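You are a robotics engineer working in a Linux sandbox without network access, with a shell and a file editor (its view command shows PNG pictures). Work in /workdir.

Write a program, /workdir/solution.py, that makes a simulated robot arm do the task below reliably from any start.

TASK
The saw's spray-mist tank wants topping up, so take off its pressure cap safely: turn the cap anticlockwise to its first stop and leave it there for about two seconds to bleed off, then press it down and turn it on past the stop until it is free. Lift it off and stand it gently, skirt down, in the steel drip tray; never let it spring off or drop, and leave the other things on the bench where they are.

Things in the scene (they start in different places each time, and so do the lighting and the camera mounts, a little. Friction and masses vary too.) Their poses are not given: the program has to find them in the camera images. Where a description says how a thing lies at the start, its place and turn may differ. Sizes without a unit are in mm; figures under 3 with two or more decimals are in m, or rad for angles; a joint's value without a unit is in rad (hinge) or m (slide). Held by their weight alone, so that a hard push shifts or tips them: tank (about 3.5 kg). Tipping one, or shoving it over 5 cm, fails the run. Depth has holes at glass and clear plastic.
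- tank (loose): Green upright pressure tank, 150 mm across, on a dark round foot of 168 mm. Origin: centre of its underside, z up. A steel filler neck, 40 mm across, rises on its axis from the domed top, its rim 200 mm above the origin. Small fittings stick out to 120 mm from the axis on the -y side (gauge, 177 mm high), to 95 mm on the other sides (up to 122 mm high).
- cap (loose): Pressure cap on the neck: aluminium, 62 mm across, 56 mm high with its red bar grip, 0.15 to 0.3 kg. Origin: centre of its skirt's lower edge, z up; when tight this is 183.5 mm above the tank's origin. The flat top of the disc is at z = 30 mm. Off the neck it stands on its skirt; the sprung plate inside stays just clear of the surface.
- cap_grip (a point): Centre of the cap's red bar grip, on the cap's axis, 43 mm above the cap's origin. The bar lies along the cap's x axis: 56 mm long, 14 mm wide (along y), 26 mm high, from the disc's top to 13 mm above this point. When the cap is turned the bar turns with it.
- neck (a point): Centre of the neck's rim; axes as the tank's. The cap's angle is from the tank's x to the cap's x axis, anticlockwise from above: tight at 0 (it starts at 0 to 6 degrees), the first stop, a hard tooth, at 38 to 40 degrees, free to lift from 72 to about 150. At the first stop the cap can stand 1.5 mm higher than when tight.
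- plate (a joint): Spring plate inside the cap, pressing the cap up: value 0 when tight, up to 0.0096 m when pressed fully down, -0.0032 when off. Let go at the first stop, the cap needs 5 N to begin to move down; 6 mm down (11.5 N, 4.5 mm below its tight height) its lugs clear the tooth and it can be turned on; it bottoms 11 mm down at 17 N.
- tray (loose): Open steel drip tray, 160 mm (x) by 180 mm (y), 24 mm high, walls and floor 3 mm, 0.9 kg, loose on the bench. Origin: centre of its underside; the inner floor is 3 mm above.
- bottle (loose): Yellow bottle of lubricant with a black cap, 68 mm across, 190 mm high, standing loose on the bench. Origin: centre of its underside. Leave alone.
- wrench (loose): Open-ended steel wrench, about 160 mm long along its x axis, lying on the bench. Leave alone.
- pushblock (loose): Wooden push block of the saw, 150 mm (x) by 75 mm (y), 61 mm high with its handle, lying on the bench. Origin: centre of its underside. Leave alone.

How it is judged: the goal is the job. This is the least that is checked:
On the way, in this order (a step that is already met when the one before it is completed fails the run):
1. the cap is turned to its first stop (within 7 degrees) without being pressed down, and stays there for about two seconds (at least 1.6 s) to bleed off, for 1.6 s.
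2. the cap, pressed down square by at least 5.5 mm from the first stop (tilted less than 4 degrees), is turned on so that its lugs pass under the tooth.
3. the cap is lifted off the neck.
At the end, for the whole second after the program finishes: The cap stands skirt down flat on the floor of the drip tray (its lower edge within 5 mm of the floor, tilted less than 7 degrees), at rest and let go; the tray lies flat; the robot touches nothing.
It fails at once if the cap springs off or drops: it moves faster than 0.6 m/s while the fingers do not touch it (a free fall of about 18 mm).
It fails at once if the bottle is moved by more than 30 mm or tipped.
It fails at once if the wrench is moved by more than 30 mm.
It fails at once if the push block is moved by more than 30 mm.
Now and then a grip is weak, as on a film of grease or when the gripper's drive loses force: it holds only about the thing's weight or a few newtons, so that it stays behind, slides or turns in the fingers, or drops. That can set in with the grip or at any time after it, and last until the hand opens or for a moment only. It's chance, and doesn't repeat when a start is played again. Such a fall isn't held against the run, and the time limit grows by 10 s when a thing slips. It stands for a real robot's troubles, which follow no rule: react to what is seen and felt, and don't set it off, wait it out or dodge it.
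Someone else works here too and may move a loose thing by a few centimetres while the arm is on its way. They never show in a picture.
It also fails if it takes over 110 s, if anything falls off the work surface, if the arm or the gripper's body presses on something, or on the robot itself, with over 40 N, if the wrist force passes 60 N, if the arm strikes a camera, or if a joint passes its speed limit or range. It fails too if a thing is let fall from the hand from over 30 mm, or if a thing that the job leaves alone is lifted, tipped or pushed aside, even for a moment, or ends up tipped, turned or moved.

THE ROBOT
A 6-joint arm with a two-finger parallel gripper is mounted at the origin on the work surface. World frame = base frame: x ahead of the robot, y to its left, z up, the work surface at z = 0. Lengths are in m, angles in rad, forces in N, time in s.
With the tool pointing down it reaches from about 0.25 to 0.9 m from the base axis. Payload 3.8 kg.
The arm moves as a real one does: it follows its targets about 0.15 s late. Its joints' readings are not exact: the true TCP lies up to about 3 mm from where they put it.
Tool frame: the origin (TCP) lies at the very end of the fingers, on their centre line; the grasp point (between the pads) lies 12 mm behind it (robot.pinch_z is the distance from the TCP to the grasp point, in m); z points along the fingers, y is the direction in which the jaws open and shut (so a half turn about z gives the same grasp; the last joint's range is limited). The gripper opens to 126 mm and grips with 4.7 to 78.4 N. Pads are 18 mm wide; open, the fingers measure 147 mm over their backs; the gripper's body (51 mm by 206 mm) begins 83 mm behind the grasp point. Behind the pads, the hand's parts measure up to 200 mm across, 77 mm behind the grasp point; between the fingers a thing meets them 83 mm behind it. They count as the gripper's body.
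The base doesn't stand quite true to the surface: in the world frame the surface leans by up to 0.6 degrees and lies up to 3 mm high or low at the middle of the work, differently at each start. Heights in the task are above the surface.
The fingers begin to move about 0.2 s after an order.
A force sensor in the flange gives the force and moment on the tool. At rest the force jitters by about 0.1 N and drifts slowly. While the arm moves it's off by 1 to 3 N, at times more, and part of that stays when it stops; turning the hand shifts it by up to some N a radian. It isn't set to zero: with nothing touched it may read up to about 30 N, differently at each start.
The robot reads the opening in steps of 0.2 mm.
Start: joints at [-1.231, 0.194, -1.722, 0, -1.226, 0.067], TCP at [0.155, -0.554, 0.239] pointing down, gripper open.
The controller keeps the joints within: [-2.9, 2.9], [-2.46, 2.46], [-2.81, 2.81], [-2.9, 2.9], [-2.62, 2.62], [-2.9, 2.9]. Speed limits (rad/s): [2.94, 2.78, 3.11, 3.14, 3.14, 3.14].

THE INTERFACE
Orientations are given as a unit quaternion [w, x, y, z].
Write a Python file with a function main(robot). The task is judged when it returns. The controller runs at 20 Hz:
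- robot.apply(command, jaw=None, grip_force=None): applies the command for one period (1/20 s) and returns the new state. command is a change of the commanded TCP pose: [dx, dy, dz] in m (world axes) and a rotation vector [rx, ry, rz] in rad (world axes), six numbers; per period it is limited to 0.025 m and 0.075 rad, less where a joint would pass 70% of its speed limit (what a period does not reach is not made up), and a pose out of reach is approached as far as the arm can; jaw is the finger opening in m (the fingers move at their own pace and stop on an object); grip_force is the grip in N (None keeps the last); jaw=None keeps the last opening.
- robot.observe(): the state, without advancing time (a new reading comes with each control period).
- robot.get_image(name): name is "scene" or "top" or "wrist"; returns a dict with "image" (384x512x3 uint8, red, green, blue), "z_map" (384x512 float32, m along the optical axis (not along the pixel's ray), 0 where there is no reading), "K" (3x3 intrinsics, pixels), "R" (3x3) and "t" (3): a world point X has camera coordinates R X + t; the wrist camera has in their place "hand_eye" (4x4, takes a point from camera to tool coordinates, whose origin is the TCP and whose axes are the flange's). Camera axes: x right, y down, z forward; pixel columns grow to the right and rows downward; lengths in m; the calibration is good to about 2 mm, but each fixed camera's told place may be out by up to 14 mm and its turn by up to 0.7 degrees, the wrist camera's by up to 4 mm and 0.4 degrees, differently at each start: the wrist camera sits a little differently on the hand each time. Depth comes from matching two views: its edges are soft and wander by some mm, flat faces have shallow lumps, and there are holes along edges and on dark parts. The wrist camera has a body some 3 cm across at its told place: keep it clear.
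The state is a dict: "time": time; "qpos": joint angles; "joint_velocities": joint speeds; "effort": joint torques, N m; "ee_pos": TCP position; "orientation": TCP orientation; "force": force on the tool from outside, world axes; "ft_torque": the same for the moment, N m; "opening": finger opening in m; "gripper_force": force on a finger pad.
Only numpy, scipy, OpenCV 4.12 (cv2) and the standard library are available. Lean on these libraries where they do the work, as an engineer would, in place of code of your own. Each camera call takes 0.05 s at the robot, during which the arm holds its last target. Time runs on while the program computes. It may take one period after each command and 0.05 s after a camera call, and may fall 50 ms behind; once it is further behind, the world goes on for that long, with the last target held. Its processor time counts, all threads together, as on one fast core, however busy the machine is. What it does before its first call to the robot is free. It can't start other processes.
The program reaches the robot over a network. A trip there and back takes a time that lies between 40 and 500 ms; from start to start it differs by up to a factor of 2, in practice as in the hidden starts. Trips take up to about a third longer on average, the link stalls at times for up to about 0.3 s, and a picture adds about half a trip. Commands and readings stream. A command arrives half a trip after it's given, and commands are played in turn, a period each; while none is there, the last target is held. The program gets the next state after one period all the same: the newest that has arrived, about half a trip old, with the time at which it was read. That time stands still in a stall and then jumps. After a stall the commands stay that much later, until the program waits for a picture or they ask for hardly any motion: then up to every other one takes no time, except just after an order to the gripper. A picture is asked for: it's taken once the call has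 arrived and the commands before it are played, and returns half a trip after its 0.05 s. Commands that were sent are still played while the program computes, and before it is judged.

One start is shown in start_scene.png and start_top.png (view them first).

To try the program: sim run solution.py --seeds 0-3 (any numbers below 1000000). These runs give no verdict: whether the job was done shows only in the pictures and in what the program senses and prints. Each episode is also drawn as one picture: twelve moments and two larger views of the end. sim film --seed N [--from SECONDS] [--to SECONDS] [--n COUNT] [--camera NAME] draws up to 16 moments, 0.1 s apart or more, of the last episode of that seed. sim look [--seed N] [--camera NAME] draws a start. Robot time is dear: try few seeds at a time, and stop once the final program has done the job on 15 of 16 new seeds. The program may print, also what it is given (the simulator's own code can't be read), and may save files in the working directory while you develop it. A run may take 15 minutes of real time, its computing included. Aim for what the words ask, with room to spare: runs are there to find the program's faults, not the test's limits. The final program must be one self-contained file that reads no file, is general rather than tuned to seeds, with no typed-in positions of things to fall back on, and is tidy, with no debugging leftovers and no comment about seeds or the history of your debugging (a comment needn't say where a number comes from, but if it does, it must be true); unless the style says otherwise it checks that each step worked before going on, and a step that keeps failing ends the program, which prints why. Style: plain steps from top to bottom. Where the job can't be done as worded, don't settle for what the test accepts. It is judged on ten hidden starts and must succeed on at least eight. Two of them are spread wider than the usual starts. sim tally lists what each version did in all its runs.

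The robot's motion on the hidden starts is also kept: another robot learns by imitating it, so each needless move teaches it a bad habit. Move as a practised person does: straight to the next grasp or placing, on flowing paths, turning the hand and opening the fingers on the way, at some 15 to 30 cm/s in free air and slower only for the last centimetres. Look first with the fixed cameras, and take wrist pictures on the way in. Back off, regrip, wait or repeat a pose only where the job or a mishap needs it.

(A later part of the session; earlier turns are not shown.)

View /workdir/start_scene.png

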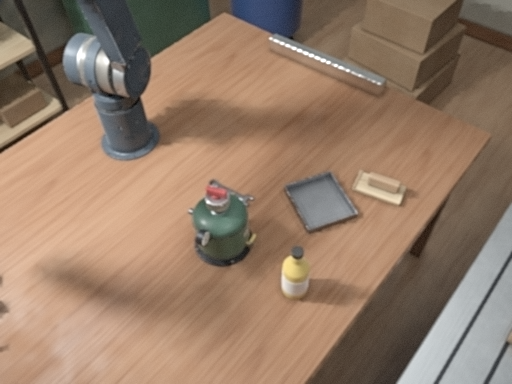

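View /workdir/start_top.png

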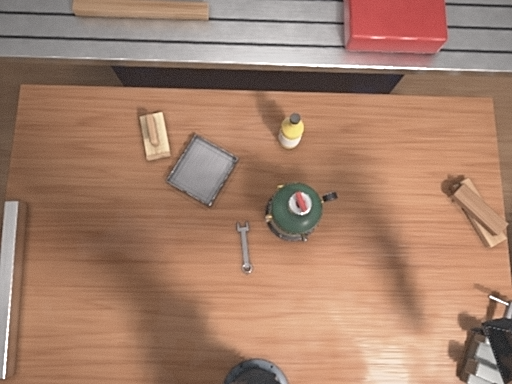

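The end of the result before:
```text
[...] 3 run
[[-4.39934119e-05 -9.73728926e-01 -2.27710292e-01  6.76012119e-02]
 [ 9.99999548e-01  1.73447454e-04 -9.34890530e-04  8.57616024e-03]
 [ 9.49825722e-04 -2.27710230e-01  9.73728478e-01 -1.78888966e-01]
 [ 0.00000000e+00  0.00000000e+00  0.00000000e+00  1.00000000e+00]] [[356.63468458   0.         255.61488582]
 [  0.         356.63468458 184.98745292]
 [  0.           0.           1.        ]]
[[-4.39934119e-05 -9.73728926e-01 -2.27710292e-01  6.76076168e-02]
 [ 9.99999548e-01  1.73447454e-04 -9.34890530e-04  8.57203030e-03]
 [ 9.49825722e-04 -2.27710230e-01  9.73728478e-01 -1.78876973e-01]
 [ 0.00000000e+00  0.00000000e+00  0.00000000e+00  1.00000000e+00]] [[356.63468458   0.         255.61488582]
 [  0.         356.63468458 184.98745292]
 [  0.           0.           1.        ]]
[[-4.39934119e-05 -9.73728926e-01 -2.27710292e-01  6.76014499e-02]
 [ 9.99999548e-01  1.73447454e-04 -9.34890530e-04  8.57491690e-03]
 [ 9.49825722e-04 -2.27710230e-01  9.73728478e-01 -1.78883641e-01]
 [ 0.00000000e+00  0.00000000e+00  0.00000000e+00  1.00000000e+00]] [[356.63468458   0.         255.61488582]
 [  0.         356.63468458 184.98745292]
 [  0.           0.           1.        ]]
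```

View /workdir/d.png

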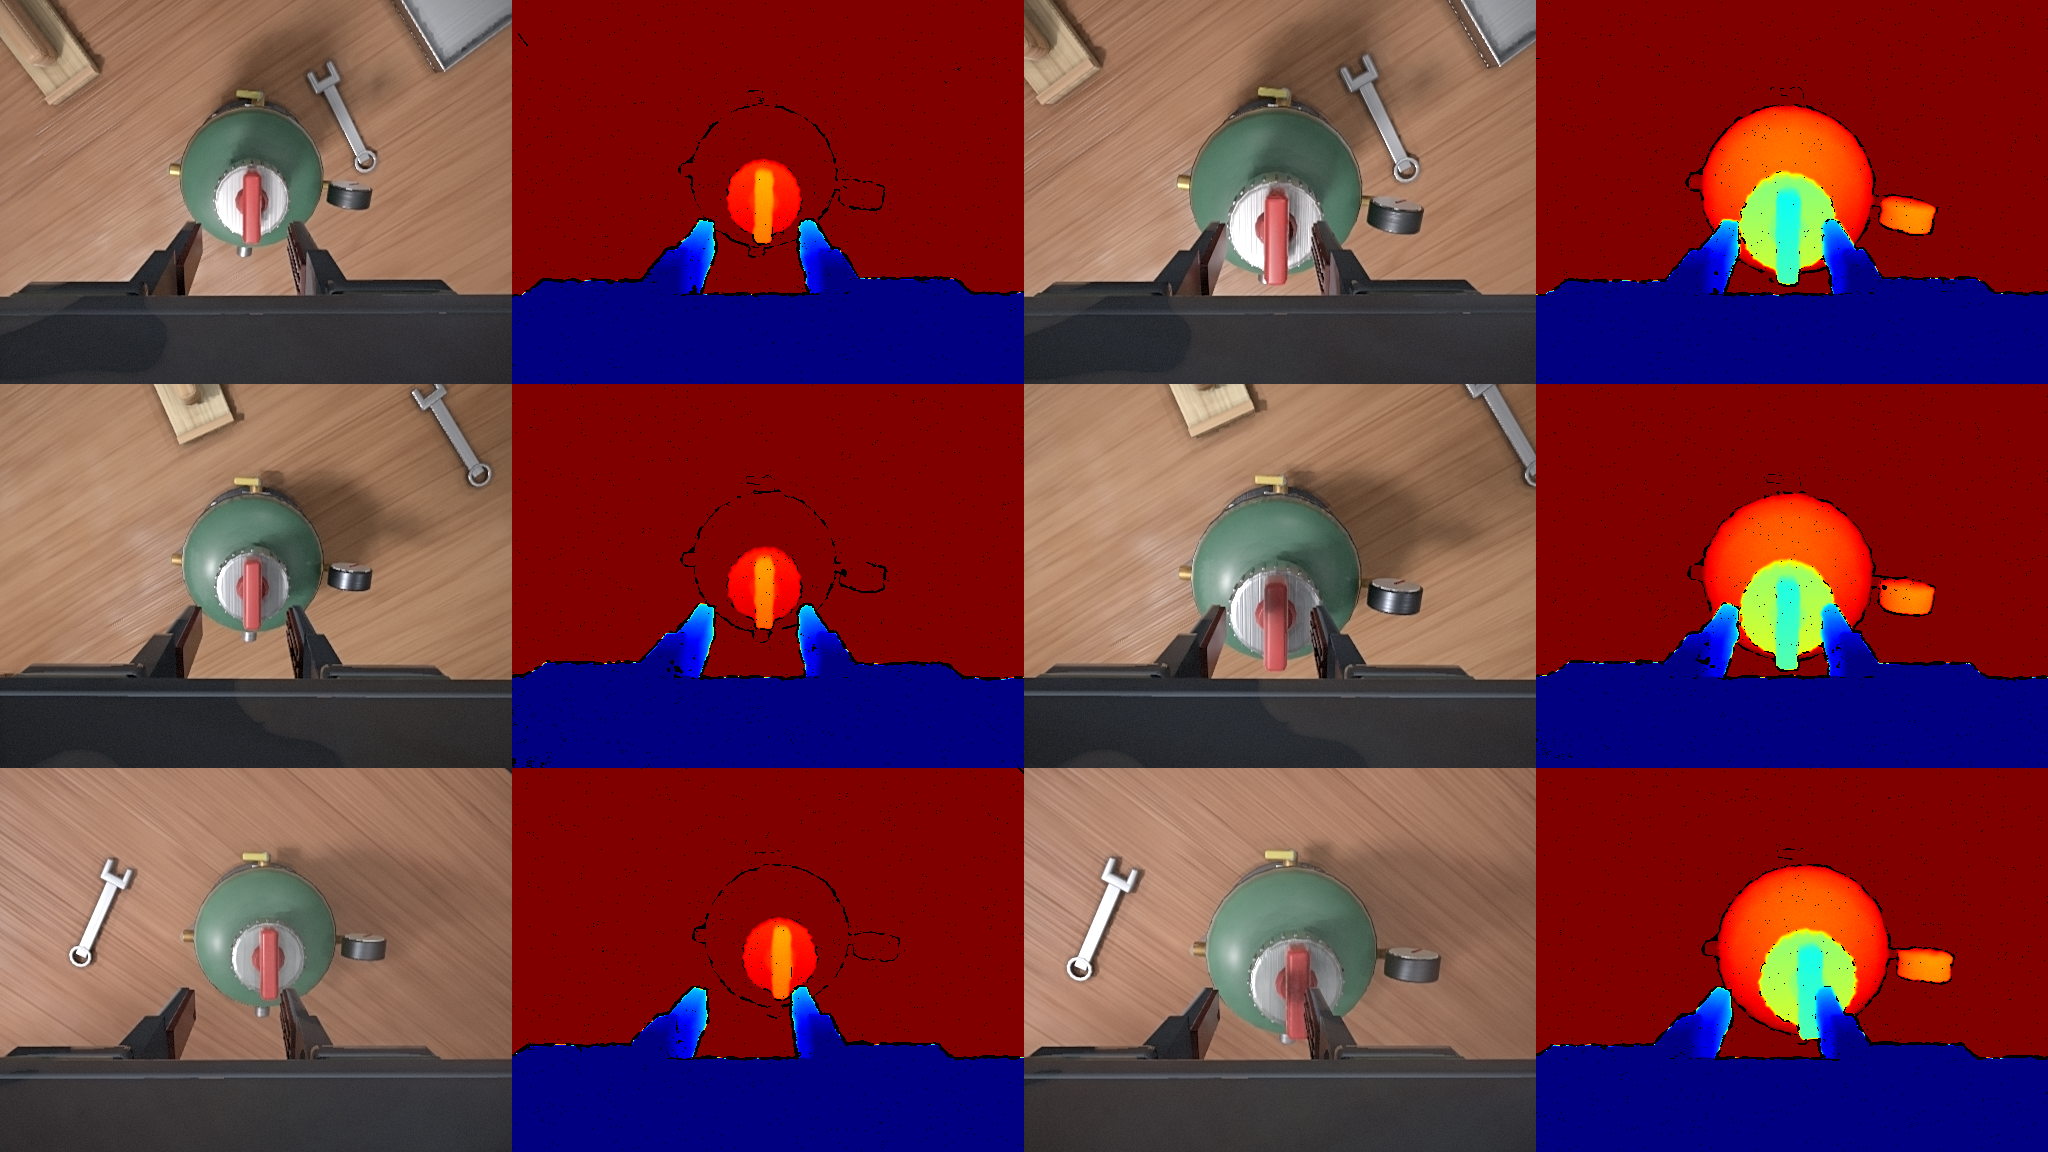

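```bash
cd /workdir; cat > v4.py <<'E'
import pickle,cv2,numpy as np,glob
np.set_printoptions(precision=2,suppress=True,linewidth=200)
def tc(w):
    z=w['z_map'];K=w['K'];r,c=np.indices(z.shape)
    P=np.dstack([(c-K[0,2])/K[0,0]*z,(r-K[1,2])/K[1,1]*z,z]);H=w['hand_eye']
    return (P@H[:3,:3].T+H[:3,3])*1000,z>0
o=[]
for f in sorted(glob.glob('data/e*.pkl')):
    log,pics,v=pickle.load(open(f,'rb'))
    w=pics[3][0];P,ok=tc(w);Q=P[ok];C=w['image'][ok][:,::-1]
    r=[cv2.resize(w['image'][150:310,180:340,::-1],(600,600),interpolation=cv2.INTER_CUBIC)]
    for a in(0,1):
        im=np.full((600,600,3),255,'u1');u=(Q[:,a]*5+300).astype(int);vv=(Q[:,2]*5+300).astype(int)
        k=(u>=0)&(u<600)&(vv>=0)&(vv<600);im[300]=200;im[:,300]=200; im[vv[k],u[k]]=(C[k]*.7);r.append(im)
    o.append(np.hstack(r))
    for w,s0,s1,cur in pics:
        P,ok=tc(w);Q=P[ok]
        out=[]
        for sg in(1,-1):
            F=Q[(sg*Q[:,1]>15)&(sg*Q[:,1]<45)&(Q[:,2]<8)&(Q[:,2]>-30)&(abs(Q[:,0])<25)]
            out+=[len(F),np.percentile(F[:,2],99),np.percentile(F[:,0],[50,90]),np.percentile(sg*F[:,1],[10,50])]
        print(*out)
cv2.imwrite('d.png',np.vstack(o))
E
python3 v4.py
```

View /workdir/d.png

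```text
501 3.0358410576039607 [6.78 7.76] [24.85 27.28] 629 4.676211671381035 [5.81 7.09] [19.79 21.4 ]
506 5.676907897184439 [6.94 7.82] [24.82 27.33] 643 3.6768353457293785 [5.99 7.28] [19.7  21.37]
546 4.389190430817418 [6.97 7.7 ] [24.69 27.26] 659 5.4409923977734564 [5.82 7.27] [19.69 21.48]
561 6.280084516355795 [6.34 7.6 ] [24.9  27.08] 648 6.458698163034053 [6.   7.15] [19.84 21.35]
505 4.694645024292003 [5.7  6.96] [24.17 26.94] 636 4.870801636554903 [5.87 6.96] [20.22 21.91]
490 5.86618893284819 [5.72 6.79] [24.37 26.85] 660 5.4066592477980855 [6.02 7.  ] [20.13 22.08]
519 5.404582255322303 [5.73 6.84] [24.41 26.8 ] 671 5.915461921974643 [5.64 6.89] [20.37 21.86]
557 6.733575870229877 [5.97 6.99] [24.22 26.72] 662 5.450326461725239 [5.59 6.98] [20.19 21.88]
447 6.907147370535501 [7.38 8.25] [21.38 24.34] 669 4.134952182070521 [6.69 8.04] [23.3  24.94]
455 5.788703266537052 [7.38 8.3 ] [21.26 23.86] 676 5.908125534727055 [6.37 7.95] [23.36 25.03]
477 7.213214169753344 [7.33 8.4 ] [21.11 23.69] 669 5.265345288168513 [6.44 8.15] [23.28 25.16]
565 6.874834742170872 [6.91 8.19] [21.02 23.32] 684 5.721773728389113 [6.35 7.95] [23.22 25.06]
```

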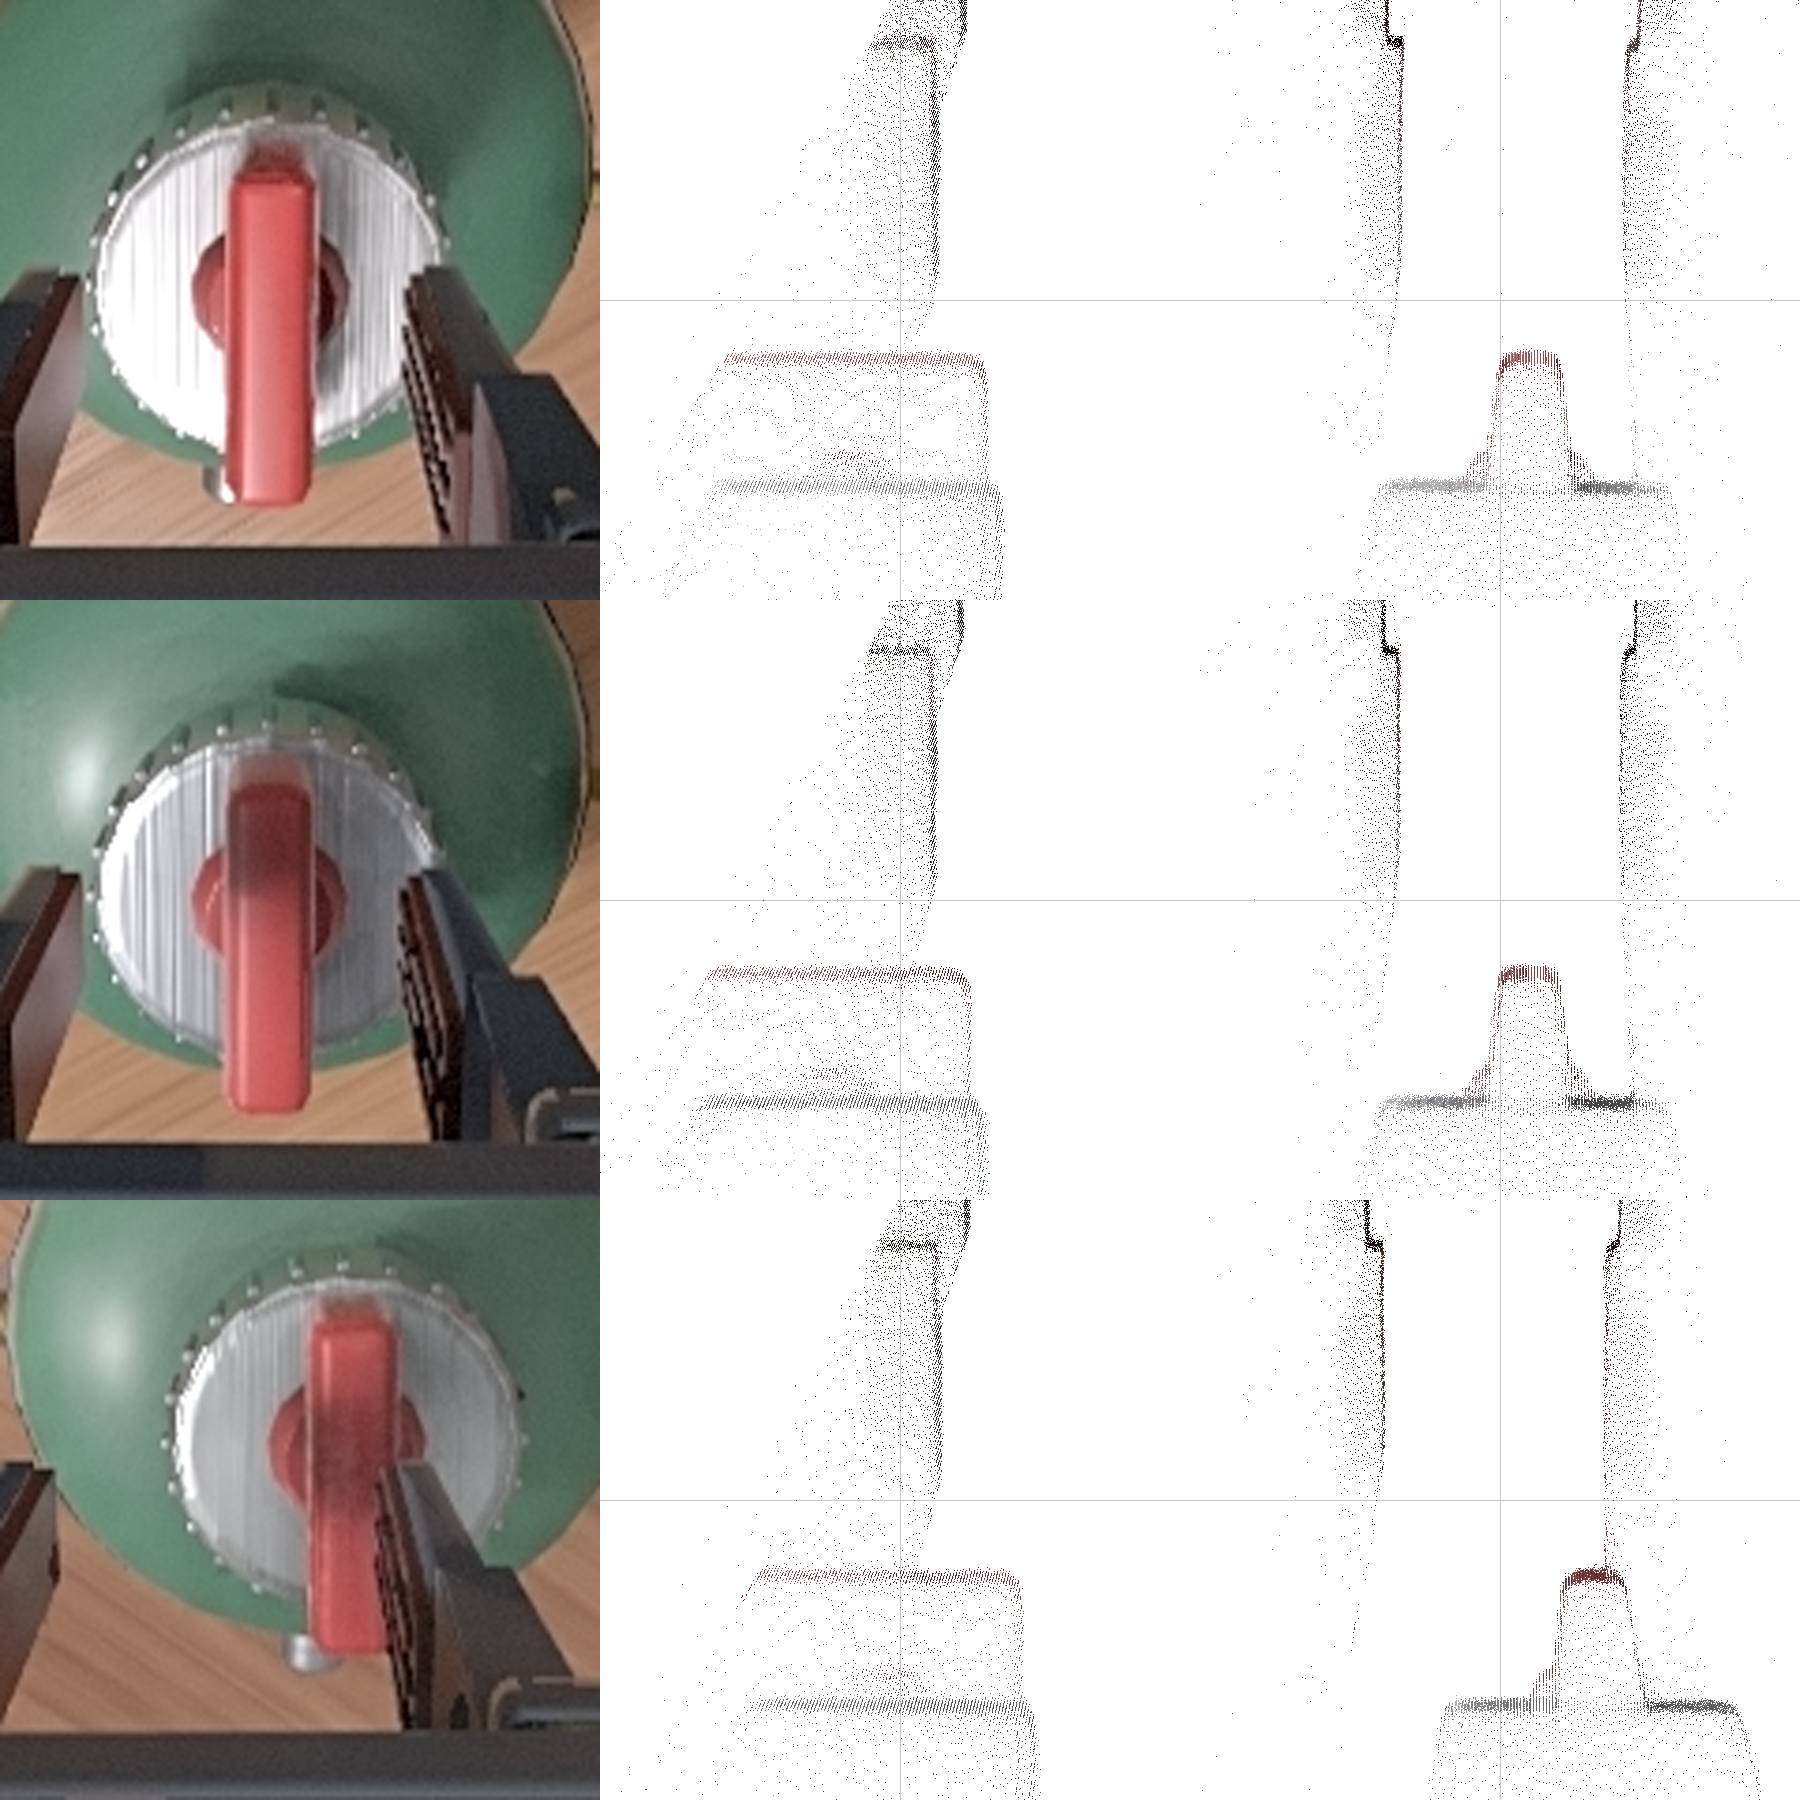

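```bash
cd /workdir; cat > v5.py <<'E'
import pickle,cv2,numpy as np,glob
np.set_printoptions(precision=2,suppress=True,linewidth=200)
def tc(w):
    z=w['z_map'];K=w['K'];r,c=np.indices(z.shape)
    P=np.dstack([(c-K[0,2])/K[0,0]*z,(r-K[1,2])/K[1,1]*z,z]);H=w['hand_eye']
    return (P@H[:3,:3].T+H[:3,3])*1000,z>0
log,pics,v=pickle.load(open('data/e00.pkl','rb'))
w=pics[1][0];P,ok=tc(w);Q=P[ok];C=w['image'][ok][:,::-1]
r=[]
for a,b in((0,2),(1,2),(1,0)):
    im=np.full((700,700,3),255,'u1');u=(Q[:,a]*5+350).astype(int);vv=(Q[:,b]*5+(650 if b==2 else 350)).astype(int)
    k=(u>=0)&(u<700)&(vv>=0)&(vv<700)&(Q[:,2]<10);im[:,::50]=220;im[::50]=220; im[vv[k],u[k]]=0;r.append(im)
cv2.imwrite('d.png',np.vstack([np.hstack(r),cv2.resize((w['image'][200:320,106:406,::-1]*1.5).clip(0,255).astype('u1'),(2100,840),interpolation=cv2.INTER_CUBIC)]))
for f in sorted(glob.glob('data/e*.pkl')):
    log,pics,v=pickle.load(open(f,'rb'))
    for w,s0,s1,cur in pics:
        P,ok=tc(w);Q=P[ok];x,y,z=Q.T;h=s1['opening']*500
        out=[]
        for sg in(1,-1):
            u=sg*y-h
            pad=(abs(u)<6)&(z>-42)&(z<-12)&(abs(x)<15)
            yi=np.median(u[pad&(x<np.percentile(x[pad],90)-3)])
            fr=(u>yi+3)&(u<yi+7)&(z>-42)&(z<-12)&(abs(x)<15)
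            xf=np.median(x[fr])
            led=(u>yi-2)&(u<yi+2.)&(z>-58)&(z<-45)&(x<xf-2)&(x>xf-12)
            out+=[np.array([yi,xf,np.median(z[led]),pad.sum(),fr.sum(),led.sum()])]
        print(*out)
E
python3 v5.py
```

View /workdir/d.png

```text
[  2.34   7.52 -50.01 420.   208.   159.  ] [ -2.68   7.2  -51.09 777.   198.   224.  ]
[  2.26   7.59 -49.83 428.   212.   147.  ] [ -2.78   7.26 -51.08 800.   214.   185.  ]
[  2.34   7.52 -49.95 438.   211.   145.  ] [ -2.82   7.19 -51.12 812.   217.   217.  ]
[  2.37   7.52 -50.04 429.   198.   142.  ] [ -2.58   7.   -51.16 794.   214.   213.  ]
[  1.61   6.75 -48.85 432.   196.   137.  ] [ -2.21   6.84 -48.99 805.   210.   126.  ]
[  1.73   6.61 -48.9  420.   199.   137.  ] [ -2.36   6.74 -49.27 818.   216.   185.  ]
[  1.81   6.7  -48.6  407.   196.   106.  ] [ -2.07   6.81 -49.54 784.   198.   208.  ]
[  1.71   6.77 -49.02 454.   196.   130.  ] [ -2.22   6.79 -49.43 808.   201.   184.  ]
[ -1.15   8.07 -50.42 523.   175.   179.  ] [  0.92   7.86 -50.57 737.   216.   191.  ]
[ -1.32   8.2  -50.1  519.   183.   168.  ] [  0.86   7.82 -50.8  727.   224.   215.  ]
[ -1.27   8.31 -50.06 544.   182.   162.  ] [  0.83   7.88 -50.67 719.   229.   215.  ]
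[ -1.28   8.11 -50.19 570.   187.   157.  ] [  0.95   7.69 -50.67 752.   236.   209.  ]
```

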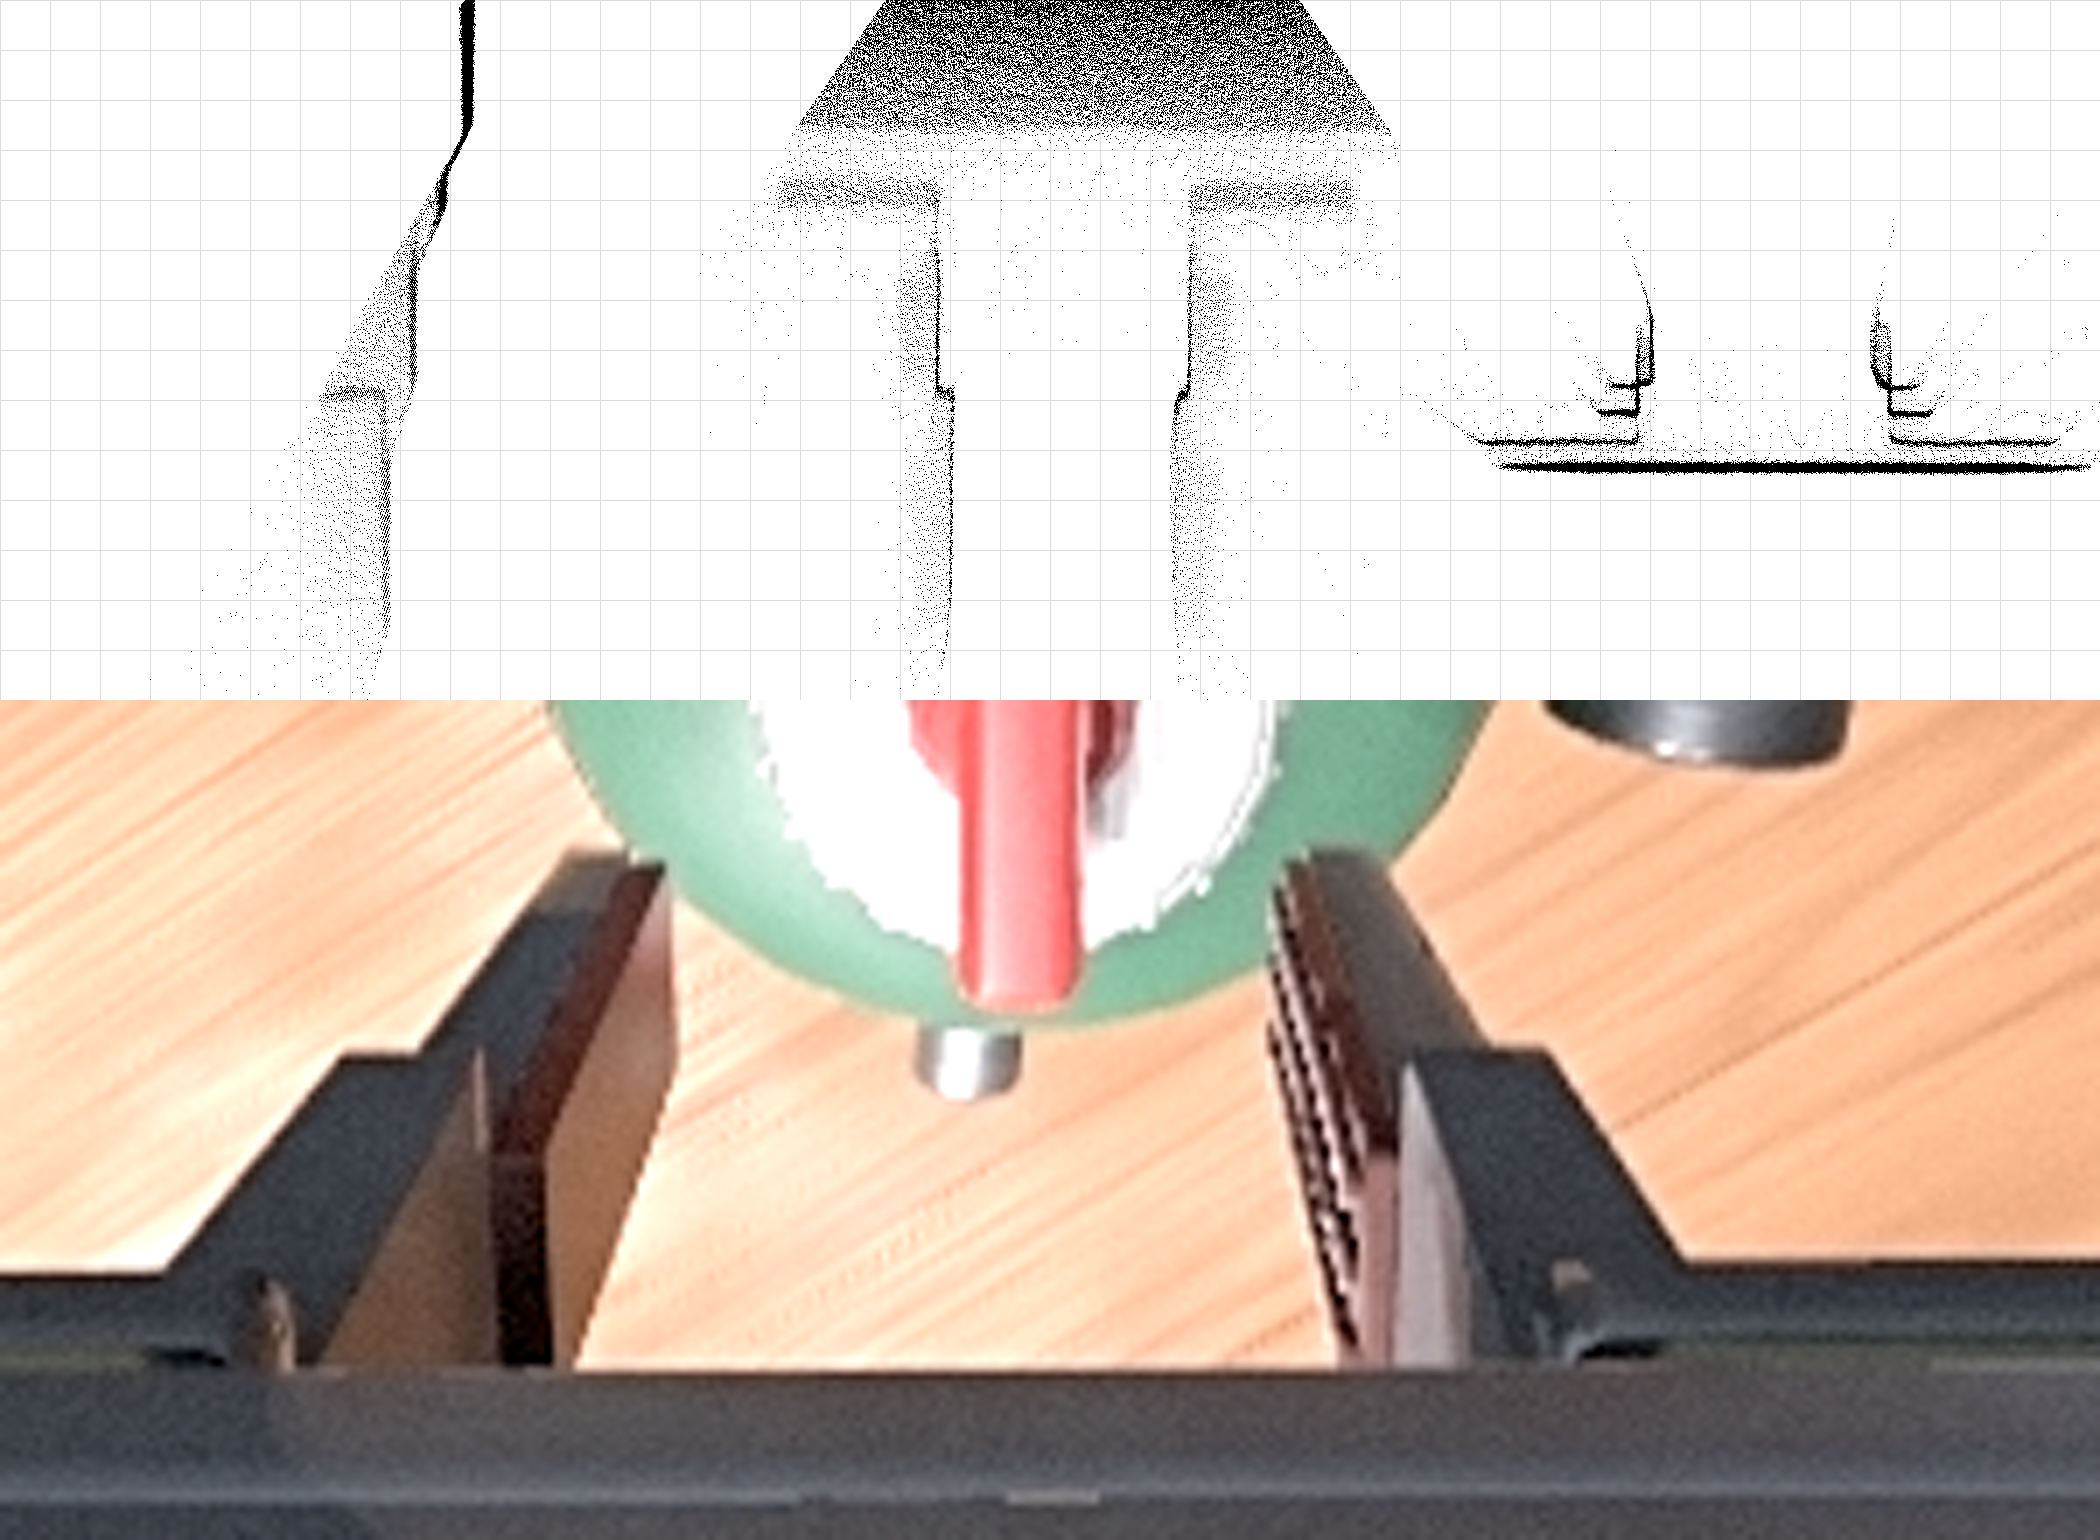

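```bash
cd /workdir; cat > ex2.py <<'E'
import numpy as np, pickle, os, cv2
from scipy.spatial.transform import Rotation as Ro
np.set_printoptions(precision=2,suppress=True,linewidth=200)
def cam(v):
    z=v['z_map'];K=v['K'];r,c=np.indices(z.shape)
    return np.dstack([(c-K[0,2])/K[0,0]*z,(r-K[1,2])/K[1,1]*z,z]),z>0
def mount(Q,op):
    x,y,z=Q.T*1000;h=op*500;out=[]
    for sg in(1,-1):
        u=sg*y-h
        pad=(abs(u)<6)&(z>-42)&(z<-12)&(abs(x)<15)
        yi=np.median(u[pad&(x<np.percentile(x[pad],90)-3)])
        fr=(u>yi+3)&(u<yi+7)&(z>-42)&(z<-12)&(abs(x)<15)
        xf=np.median(x[fr])
        led=(u>yi-2)&(u<yi+2.)&(z>-58)&(z<-45)&(x<xf-2)&(x>xf-12)
        out+=[[xf-9,sg*yi,np.median(z[led])+50]]
    return np.mean(out,0)/1000
def main(robot):
    s=robot.observe(); log=[]; pics=[]
    v=robot.get_image('top'); P,ok=cam(v); P=(P-v['t'])@v['R']; im=v['image'].astype(float)
    m=ok&(P[...,2]>.2)&(P[...,2]<.27)&(P[...,0]<.8)&(P[...,0]>.25)&(im[...,0]>1.5*im[...,1])
    Q=P[m]; c=np.median(Q,0); e=np.linalg.eigh(np.cov(Q[:,:2].T))[1][:,1]; yaw=np.arctan(e[1]/e[0])
    cur=np.r_[s['ee_pos'],0]; R=Ro.from_quat(s['orientation'],scalar_first=True).as_matrix(); cur[3]=np.arctan2(R[1,0],R[0,0])
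    def go(g,T,jaw=None,F=None,lin=False,stop=None):
        a=cur.copy(); n=int(T*20)
        for i in range(1,n+1):
            u=i/n; p=a+(g-a)*(u if lin else 3*u*u-2*u**3); d=p-cur; cur[:]=p
            s=robot.apply([*d[:3],0,0,d[3]],jaw=jaw,grip_force=F); log.append((cur.copy(),s))
            if stop and stop(s): return
    off=[None]
    def pic():
        w=robot.get_image('wrist'); s=robot.observe(); pics.append((w,s,cur.copy()))
        P,ok=cam(w);H=w['hand_eye'];P=P@H[:3,:3].T+H[:3,3]
        if off[0] is None: off[0]=mount(P[ok],s['opening']); print('mount',off[0]*1000)
        P=P-off[0]; im=w['image'].astype(float)
        m=ok&(im[...,0]>1.4*im[...,1])&(P[...,2]<.12)&(P[...,2]>-.035)&(abs(P[...,1])<(.05 if s['opening']>.03 and cur[2]>.26 else .009))&(im[...,0]>70)
        Q=P[m]; z=np.percentile(Q[:,2],35); Q=Q[abs(Q[:,2]-z)<.003]
        e=np.linalg.eigh(np.cov(Q[:,:2].T))[1][:,1]; e*=np.sign(e[0]); A=np.array([e,[-e[1],e[0]]]); pc=np.percentile(Q[:,:2]@A.T,[2,98],axis=0)
        b=np.r_[pc.mean(0)@A,np.median(Q[:,2])]
        print('t',s['time'],'bar tool',b*1000,np.degrees(np.arctan2(e[1],e[0])).round(1),(pc[1]-pc[0])*1000,len(Q))
        R=Ro.from_quat(s['orientation'],scalar_first=True).as_matrix()
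        d=R@np.r_[e,0]
        return s['ee_pos']+R@b,np.arctan2(d[1],d[0])
    go(np.r_[c[:2],.30,yaw],3.,.045); go(cur.copy(),.3); b,yaw=pic(); print(b*1000)
    go(np.r_[b[:2],b[2]-.022,yaw],1); go(cur.copy(),.5); pic(); n0=len(log)
    go(cur.copy(),1.2,0.,40); pic()
    t0=log[n0-1][1]['ft_torque'][2]
    y0=cur[3]
    go(cur+[0,0,0,np.radians(46)],4,lin=True,stop=lambda s:t0-s['ft_torque'][2]>.45); go(cur.copy(),.8); pic()
    go(cur+[0,0,0,-np.radians(3)],.5)
    go(cur+[0,0,.003,0],1,lin=True);go(cur.copy(),.5)
    go(cur+[0,0,-.010,0],2,lin=True);go(cur.copy(),.5); pic()
    go(np.r_[cur[:3],y0+np.radians(90)],2);go(cur.copy(),.3)
    go(cur+[0,0,.02,0],2,lin=True);go(cur+[0,0,.03,0],1);go(cur.copy(),.5);pic()
    f0=log[n0-1][1]; z0=log[n0][0][2]
    for cu,s in log[n0-1::3]:
        R=Ro.from_quat(s['orientation'],scalar_first=True).as_matrix()
        print('%.2f cmd %.1f %.1f  got %.1f %.1f op %.1f g %.0f'%(s['time'],(cu[2]-z0)*1e3,np.degrees(cu[3]-y0),(s['ee_pos'][2]-z0)*1e3,np.degrees(np.arctan2(R[1,0],R[0,0])-y0),s['opening']*1e3,s['gripper_force']),s['force']-f0['force'],s['ft_torque']-f0['ft_torque'])
    pickle.dump((log,pics,v),open('data/m%02d.pkl'%len([f for f in os.listdir('data') if f[0]=='m']),'wb'))
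E
sim run ex2.py --seeds 0-0
```

```text
seed 0: ran (25.89 s)
  peaks (forces smoothed over 0.04 s; joint_speed as a share of its limit): {'wrist_N': 16.21, 'joint_speed': 0.32}
  printed:
    mount [-1.71  2.54 -0.56]
    t 4.1917 bar tool [-7.32  2.06 57.19] 1.1 [49.6  11.42] 1203
    [498.31 119.06 243.97]
    t 6.225 bar tool [  2.08   1.05 -20.38] -1.7 [44.34 11.92] 2333
    t 7.9917 bar tool [  2.43  -0.15 -20.92] -1.1 [44.61 12.09] 2371
    t 12.9833 bar tool [  2.29  -0.28 -20.94] 0.1 [45.12 11.8 ] 2007
    t 17.9917 bar tool [  2.32  -0.06 -21.  ] -0.7 [44.69 11.76] 2035
    t 24.4417 bar tool [  2.25  -0.34 -20.95] -0.5 [44.39 12.21] 2225
    5.70 cmd 0.0 0.0  got 1.2 0.0 op 45.1 g 0 [0. 0. 0.] [0. 0. 0.]
    6.37 cmd 0.0 0.0  got 0.6 -0.0 op 45.1 g 0 [ 0.21 -0.03  0.13] [ 0.01  0.   -0.  ]
    6.53 cmd 0.0 0.0  got 0.6 -0.0 op 45.1 g 0 [ 0.29  0.13 -0.04] [ 0.01 -0.    0.01]
    6.67 cmd 0.0 0.0  got 0.6 -0.0 op 45.1 g 0 [0.33 0.12 0.31] [ 0.01 -0.01 -0.01]
    6.83 cmd 0.0 0.0  got 0.6 -0.0 op 29.5 g 0 [0.03 0.3  0.31] [ 0.   -0.   -0.01]
    6.97 cmd 0.0 0.0  got 0.6 -0.0 op 13.7 g 40 [-1.37 -1.74  2.67] [-0.38  0.33 -0.01]
    7.12 cmd 0.0 0.0  got 0.6 -0.0 op 13.7 g 40 [-1.16 -1.93  2.86] [-0.37  0.31 -0.  ]
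    7.28 cmd 0.0 0.0  got 0.6 -0.0 op 13.7 g 40 [-1.   -1.54  2.71] [-0.37  0.31 -0.01]
    7.42 cmd 0.0 0.0  got 0.6 -0.0 op 13.7 g 40 [-1.16 -1.58  2.63] [-0.37  0.31 -0.  ]
    8.14 cmd 0.0 1.7  got 0.6 -0.0 op 13.7 g 40 [-1.03 -1.61  3.18] [-0.38  0.32 -0.  ]
    8.31 cmd 0.0 3.5  got 0.6 -0.0 op 13.7 g 40 [-1.14 -1.64  3.03] [-0.34  0.32 -0.01]
    8.44 cmd 0.0 5.2  got 0.6 0.3 op 13.7 g 40 [-1.08 -1.78  2.8 ] [-0.38  0.21 -0.05]
    8.60 cmd 0.0 6.9  got 0.7 1.8 op 13.7 g 40 [ 0.64 -1.02  1.88] [-0.12 -0.12 -0.04]
    8.72 cmd 0.0 8.6  got 0.7 3.2 op 13.7 g 40 [ 1.29 -0.39  1.99] [ 0.02 -0.25 -0.06]
    8.88 cmd 0.0 10.3  got 0.7 4.8 op 13.7 g 40 [ 0.88 -0.4   1.31] [ 0.08 -0.3  -0.06]
    9.05 cmd 0.0 12.1  got 0.7 6.8 op 13.7 g 40 [ 0.44 -0.79  1.9 ] [ 0.09 -0.32 -0.07]
    9.19 cmd 0.0 13.8  got 0.7 8.4 op 13.7 g 40 [ 0.67 -0.83  2.35] [ 0.09 -0.34 -0.07]
    9.35 cmd 0.0 15.5  got 0.7 10.1 op 13.7 g 40 [ 0.99 -0.48  2.47] [ 0.09 -0.33 -0.07]
    9.45 cmd 0.0 17.3  got 0.7 11.3 op 13.7 g 40 [ 0.42 -0.5   2.82] [ 0.09 -0.32 -0.06]
    9.66 cmd 0.0 19.0  got 0.7 13.7 op 13.7 g 40 [ 0.31 -1.38  3.8 ] [ 0.07 -0.3  -0.06]
    9.80 cmd 0.0 20.7  got 0.7 15.3 op 13.7 g 40 [ 0.03 -0.85  4.19] [ 0.05 -0.3  -0.07]
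    9.95 cmd 0.0 22.4  got 0.7 17.0 op 13.7 g 40 [-0.18 -1.04  4.72] [ 0.05 -0.32 -0.06]
    10.11 cmd 0.0 24.2  got 0.7 18.8 op 13.7 g 40 [-0.35 -1.06  4.69] [ 0.04 -0.31 -0.07]
    10.25 cmd 0.0 25.9  got 0.7 20.5 op 13.7 g 40 [-0.84 -1.28  4.74] [ 0.03 -0.33 -0.07]
    10.38 cmd 0.0 27.6  got 0.7 22.0 op 13.7 g 40 [-0.7  -1.48  4.47] [ 0.04 -0.31 -0.08]
    10.56 cmd 0.0 29.3  got 0.7 24.0 op 13.7 g 40 [-0.72 -1.47  4.71] [ 0.02 -0.3  -0.06]
    10.71 cmd 0.0 31.1  got 0.7 25.7 op 13.7 g 40 [-0.67 -2.02  4.73] [ 0.02 -0.3  -0.07]
    10.81 cmd 0.0 32.8  got 0.7 26.9 op 13.7 g 40 [-1.09 -2.22  4.8 ] [ 0.04 -0.31 -0.07]
    10.99 cmd 0.0 34.5  got 0.7 29.0 op 13.7 g 40 [-1.11 -1.89  4.15] [ 0.02 -0.29 -0.07]
    11.16 cmd 0.0 36.2  got 0.7 30.9 op 13.7 g 40 [-1.75 -2.13  4.28] [ 0.01 -0.28 -0.07]
    11.28 cmd 0.0 38.0  got 0.7 32.2 op 13.7 g 40 [-2.   -2.23  4.46] [ 0.07 -0.26 -0.07]
    11.46 cmd 0.0 39.7  got 0.7 34.3 op 13.7 g 40 [-1.83  2.07  4.2 ] [ 1.18 -0.09 -0.3 ]
    11.57 cmd 0.0 41.4  got 0.7 35.6 op 13.7 g 40 [-3.21  3.49  4.54] [ 1.5   0.12 -0.41]
    11.74 cmd 0.0 42.0  got 0.7 37.4 op 13.7 g 40 [-2.67 -1.79  4.74] [ 0.38  0.03 -0.65]
    11.89 cmd 0.0 42.0  got 0.7 39.1 op 13.7 g 40 [-2.12 -3.75  4.43] [-0.05 -0.03 -0.64]
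    12.06 cmd 0.0 42.0  got 0.7 41.0 op 13.7 g 40 [-2.59 -3.3   4.58] [-0.09 -0.04 -0.65]
    12.20 cmd 0.0 42.0  got 0.7 41.8 op 13.7 g 40 [-2.65 -3.67  4.96] [-0.09 -0.03 -0.64]
    12.36 cmd 0.0 42.0  got 0.7 41.9 op 13.7 g 40 [-2.76 -3.65  4.53] [-0.07 -0.06 -0.65]
    13.04 cmd 0.0 41.9  got 0.7 42.0 op 13.7 g 40 [-2.94 -3.4   5.03] [-0.09 -0.03 -0.65]
    13.18 cmd 0.0 40.9  got 0.7 42.0 op 13.7 g 40 [-2.95 -3.41  4.74] [-0.09 -0.05 -0.64]
    13.33 cmd 0.0 39.6  got 0.7 42.0 op 13.7 g 40 [-3.02 -3.44  4.65] [-0.09 -0.03 -0.66]
    13.49 cmd 0.0 39.0  got 0.7 41.9 op 13.7 g 40 [-3.17 -3.42  4.7 ] [-0.1  -0.05 -0.62]
    13.64 cmd 0.5 39.0  got 0.7 40.9 op 13.7 g 40 [-3.08 -3.75  4.4 ] [-0.07  0.02 -0.29]
    13.79 cmd 0.9 39.0  got 0.7 39.8 op 13.7 g 40 [-3.88 -3.82  4.26] [-0.09  0.16 -0.08]
    13.93 cmd 1.3 39.0  got 0.9 39.2 op 13.7 g 40 [-5.27 -4.17  4.57] [-0.24  0.61 -0.04]
    14.05 cmd 1.8 39.0  got 0.9 39.1 op 13.7 g 40 [-5.71 -3.64  4.35] [-0.23  0.6  -0.02]
    14.24 cmd 2.3 39.0  got 1.2 39.0 op 13.7 g 40 [-6.67 -4.66  4.2 ] [-0.44  0.93 -0.02]
    14.37 cmd 2.7 39.0  got 1.4 39.0 op 13.7 g 40 [-7.07 -4.63  2.6 ] [-0.43  0.94 -0.02]
    14.54 cmd 3.0 39.0  got 1.6 39.0 op 13.7 g 40 [-5.24 -4.3  -0.03] [-0.28  0.49 -0.05]
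    14.68 cmd 3.0 39.0  got 1.9 39.0 op 13.7 g 40 [-3.81 -3.43 -3.67] [-0.13  0.09 -0.03]
    14.83 cmd 3.0 39.0  got 2.1 39.0 op 13.7 g 40 [-2.3  -3.05 -7.04] [ 0.02 -0.36 -0.03]
    14.97 cmd 3.0 39.0  got 2.2 39.0 op 13.7 g 40 [ -0.18  -2.61 -10.5 ] [ 0.17 -0.82 -0.04]
    15.12 cmd 2.3 39.0  got 2.2 39.0 op 13.7 g 40 [  1.61  -2.01 -13.8 ] [ 0.25 -1.22 -0.05]
    15.28 cmd 1.5 39.0  got 2.2 39.0 op 13.7 g 40 [  2.52  -1.84 -15.24] [ 0.29 -1.37 -0.06]
    15.43 cmd 0.8 39.0  got 2.2 39.0 op 13.7 g 40 [  2.27  -1.82 -15.21] [ 0.27 -1.37 -0.04]
    15.57 cmd 0.0 39.0  got 2.2 39.0 op 13.7 g 40 [  2.31  -2.01 -14.83] [ 0.27 -1.38 -0.06]
    15.72 cmd -0.8 39.0  got 2.2 39.0 op 13.7 g 40 [  2.48  -1.91 -15.27] [ 0.3  -1.36 -0.07]
    15.88 cmd -1.5 39.0  got 2.2 39.0 op 13.7 g 40 [  2.53  -2.1  -15.37] [ 0.3  -1.37 -0.06]
    16.03 cmd -2.3 39.0  got 2.2 39.0 op 13.7 g 40 [  2.41  -2.08 -15.13] [ 0.3  -1.36 -0.05]
    16.19 cmd -3.0 39.0  got 2.2 39.0 op 13.7 g 40 [  2.68  -1.81 -15.27] [ 0.27 -1.38 -0.06]
    16.33 cmd -3.8 39.0  got 2.2 39.0 op 13.7 g 40 [  2.26  -2.03 -15.17] [ 0.29 -1.37 -0.07]
    16.49 cmd -4.5 39.0  got 2.2 39.0 op 13.7 g 40 [  1.56  -2.32 -14.91] [ 0.26 -1.22 -0.07]
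    16.63 cmd -5.3 39.0  got 2.1 39.0 op 13.7 g 40 [-5.31 -4.08 -5.58] [-0.22  0.45 -0.03]
    16.79 cmd -6.0 39.0  got 0.9 39.0 op 13.7 g 40 [-6.9  -5.2   3.81] [-0.51  0.98 -0.04]
    16.91 cmd -6.8 39.0  got -0.2 39.0 op 13.7 g 40 [-6.1  -5.24  5.89] [-0.49  0.92 -0.05]
    17.07 cmd -7.0 39.0  got -1.6 39.0 op 13.7 g 40 [-6.05 -5.37  7.09] [-0.5   0.81 -0.04]
    17.23 cmd -7.0 39.0  got -2.3 39.0 op 13.7 g 40 [-6.41 -5.5   7.92] [-0.54  0.9  -0.03]
    17.37 cmd -7.0 39.0  got -2.9 39.0 op 13.7 g 40 [-6.71 -5.49  8.46] [-0.54  0.95 -0.03]
    18.03 cmd -7.0 39.1  got -3.4 39.0 op 13.7 g 40 [-6.8  -5.83  9.08] [-0.58  0.98 -0.03]
    18.15 cmd -7.0 40.4  got -3.4 39.0 op 13.7 g 40 [-6.7  -5.88  9.03] [-0.56  0.97 -0.03]
    18.33 cmd -7.0 43.1  got -3.4 39.0 op 13.7 g 40 [-6.76 -5.98  8.84] [-0.56  0.99 -0.04]
    18.48 cmd -7.0 46.9  got -3.4 39.0 op 13.7 g 40 [-6.98 -5.98  8.68] [-0.58  0.96 -0.05]
    18.63 cmd -7.0 51.6  got -3.4 40.2 op 13.7 g 40 [-5.44 -4.43  7.81] [-0.31  0.59 -0.08]
    18.78 cmd -7.0 56.9  got -3.5 42.7 op 13.7 g 40 [-5.55 -3.92  4.17] [-0.17  0.59 -0.11]
    18.92 cmd -7.0 62.6  got -3.6 45.8 op 13.7 g 40 [-4.11 -3.32  1.84] [ 0.11  0.3  -0.16]
    19.07 cmd -7.0 68.3  got -3.8 50.5 op 13.7 g 40 [-4.79 -3.7   0.94] [ 0.29  0.22 -0.17]
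    19.24 cmd -7.0 73.9  got -3.8 56.3 op 13.7 g 40 [-5.34 -3.19  1.12] [ 0.37  0.23 -0.18]
    19.38 cmd -7.0 79.0  got -3.8 61.5 op 13.7 g 40 [-6.33 -3.66  1.51] [ 0.44  0.55 -0.19]
    19.53 cmd -7.0 83.4  got -3.7 67.2 op 13.7 g 40 [-7.73 -3.92  4.6 ] [ 0.53  0.92 -0.2 ]
    19.69 cmd -7.0 86.9  got -3.7 73.0 op 13.7 g 40 [-10.29  -3.42   8.32] [ 0.8  1.6 -0.2]
    19.83 cmd -7.0 89.2  got -3.7 77.9 op 13.7 g 40 [-11.12  -5.95   8.83] [ 0.31  1.72 -0.21]
    19.97 cmd -7.0 90.0  got -3.7 82.0 op 13.7 g 40 [-11.3   -5.57   9.72] [ 0.59  1.9  -0.21]
    20.13 cmd -7.0 90.0  got -3.7 86.1 op 13.7 g 40 [-12.53  -5.02   9.48] [ 0.75  2.24 -0.23]
    20.28 cmd -7.0 90.0  got -3.7 88.5 op 13.7 g 40 [-13.44  -5.33   9.55] [ 0.78  2.38 -0.24]
    20.41 cmd -5.5 90.0  got -3.7 89.5 op 13.7 g 40 [-13.61  -4.76   9.47] [ 0.78  2.43 -0.23]
    20.59 cmd -4.0 90.0  got -3.8 89.8 op 13.7 g 40 [-12.86  -5.42   9.36] [ 0.77  2.46 -0.22]
    20.74 cmd -2.5 90.0  got -3.8 89.8 op 13.7 g 40 [-13.47  -5.27   9.15] [ 0.77  2.46 -0.21]
    20.88 cmd -1.0 90.0  got -3.7 89.9 op 13.7 g 40 [-13.37  -5.29   9.49] [ 0.77  2.46 -0.21]
    21.01 cmd 0.5 90.0  got -3.7 89.9 op 13.7 g 40 [-11.76  -4.61   8.85] [ 0.87  2.04 -0.23]
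    21.19 cmd 2.0 90.0  got -3.6 89.9 op 13.7 g 40 [-6.26 -3.85  8.6 ] [ 1.1   0.83 -0.21]
    21.34 cmd 3.5 90.0  got -3.6 89.9 op 13.7 g 40 [-2.6  -3.1   8.24] [ 1.29 -0.1  -0.18]
    21.49 cmd 5.0 90.0  got -2.8 89.9 op 13.7 g 40 [-2.88 -3.33  6.65] [ 1.16 -0.11 -0.13]
    21.63 cmd 6.5 90.0  got -2.0 89.9 op 13.7 g 40 [-2.01 -3.57  5.72] [ 1.14 -0.24 -0.13]
    21.77 cmd 8.0 90.0  got -1.3 89.9 op 13.7 g 40 [-1.28 -4.09  5.7 ] [ 0.9  -0.37 -0.07]
    21.93 cmd 9.5 90.0  got -0.2 89.9 op 13.7 g 40 [-1.13 -5.18  4.99] [ 0.7  -0.45 -0.06]
    22.08 cmd 11.0 90.0  got 3.1 90.0 op 13.7 g 40 [-0.06 -8.56  1.94] [-0.02 -0.67 -0.06]
    22.15 cmd 12.5 90.0  got 4.6 90.0 op 13.7 g 40 [-2.66 -9.3  -2.96] [-0.33 -0.13 -0.05]
    22.37 cmd 13.8 90.0  got 8.6 90.0 op 13.7 g 40 [-2.26 -8.64 -2.13] [-0.32 -0.15 -0.06]
    22.54 cmd 17.7 90.0  got 11.0 90.0 op 13.7 g 40 [-2.05 -9.66 -2.36] [-0.34 -0.16 -0.05]
    22.68 cmd 23.6 90.0  got 11.6 90.1 op 13.7 g 40 [-2.18 -9.6  -2.6 ] [-0.34 -0.15 -0.06]
    22.84 cmd 30.2 90.0  got 13.2 90.1 op 13.7 g 40 [-1.93 -9.27 -2.46] [-0.33 -0.15 -0.06]
    22.98 cmd 36.5 90.0  got 14.8 90.1 op 13.7 g 40 [-2.6  -9.52 -2.67] [-0.33 -0.16 -0.06]
    23.13 cmd 41.2 90.0  got 18.4 90.1 op 13.7 g 40 [-2.08 -9.43 -2.33] [-0.33 -0.15 -0.05]
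    23.28 cmd 43.0 90.0  got 24.4 90.1 op 13.7 g 40 [-2.65 -9.8  -2.44] [-0.33 -0.15 -0.06]
    23.44 cmd 43.0 90.0  got 31.4 90.1 op 13.7 g 40 [-2.56 -8.96 -2.4 ] [-0.34 -0.16 -0.06]
    23.59 cmd 43.0 90.0  got 37.6 90.1 op 13.7 g 40 [-1.4  -9.61 -2.05] [-0.34 -0.16 -0.06]
    23.74 cmd 43.0 90.0  got 42.0 90.1 op 13.7 g 40 [-2.26 -9.44 -2.29] [-0.33 -0.15 -0.04]
seed 0 drawn, picture: /workdir/pics/film_16_0.png
1 run
```

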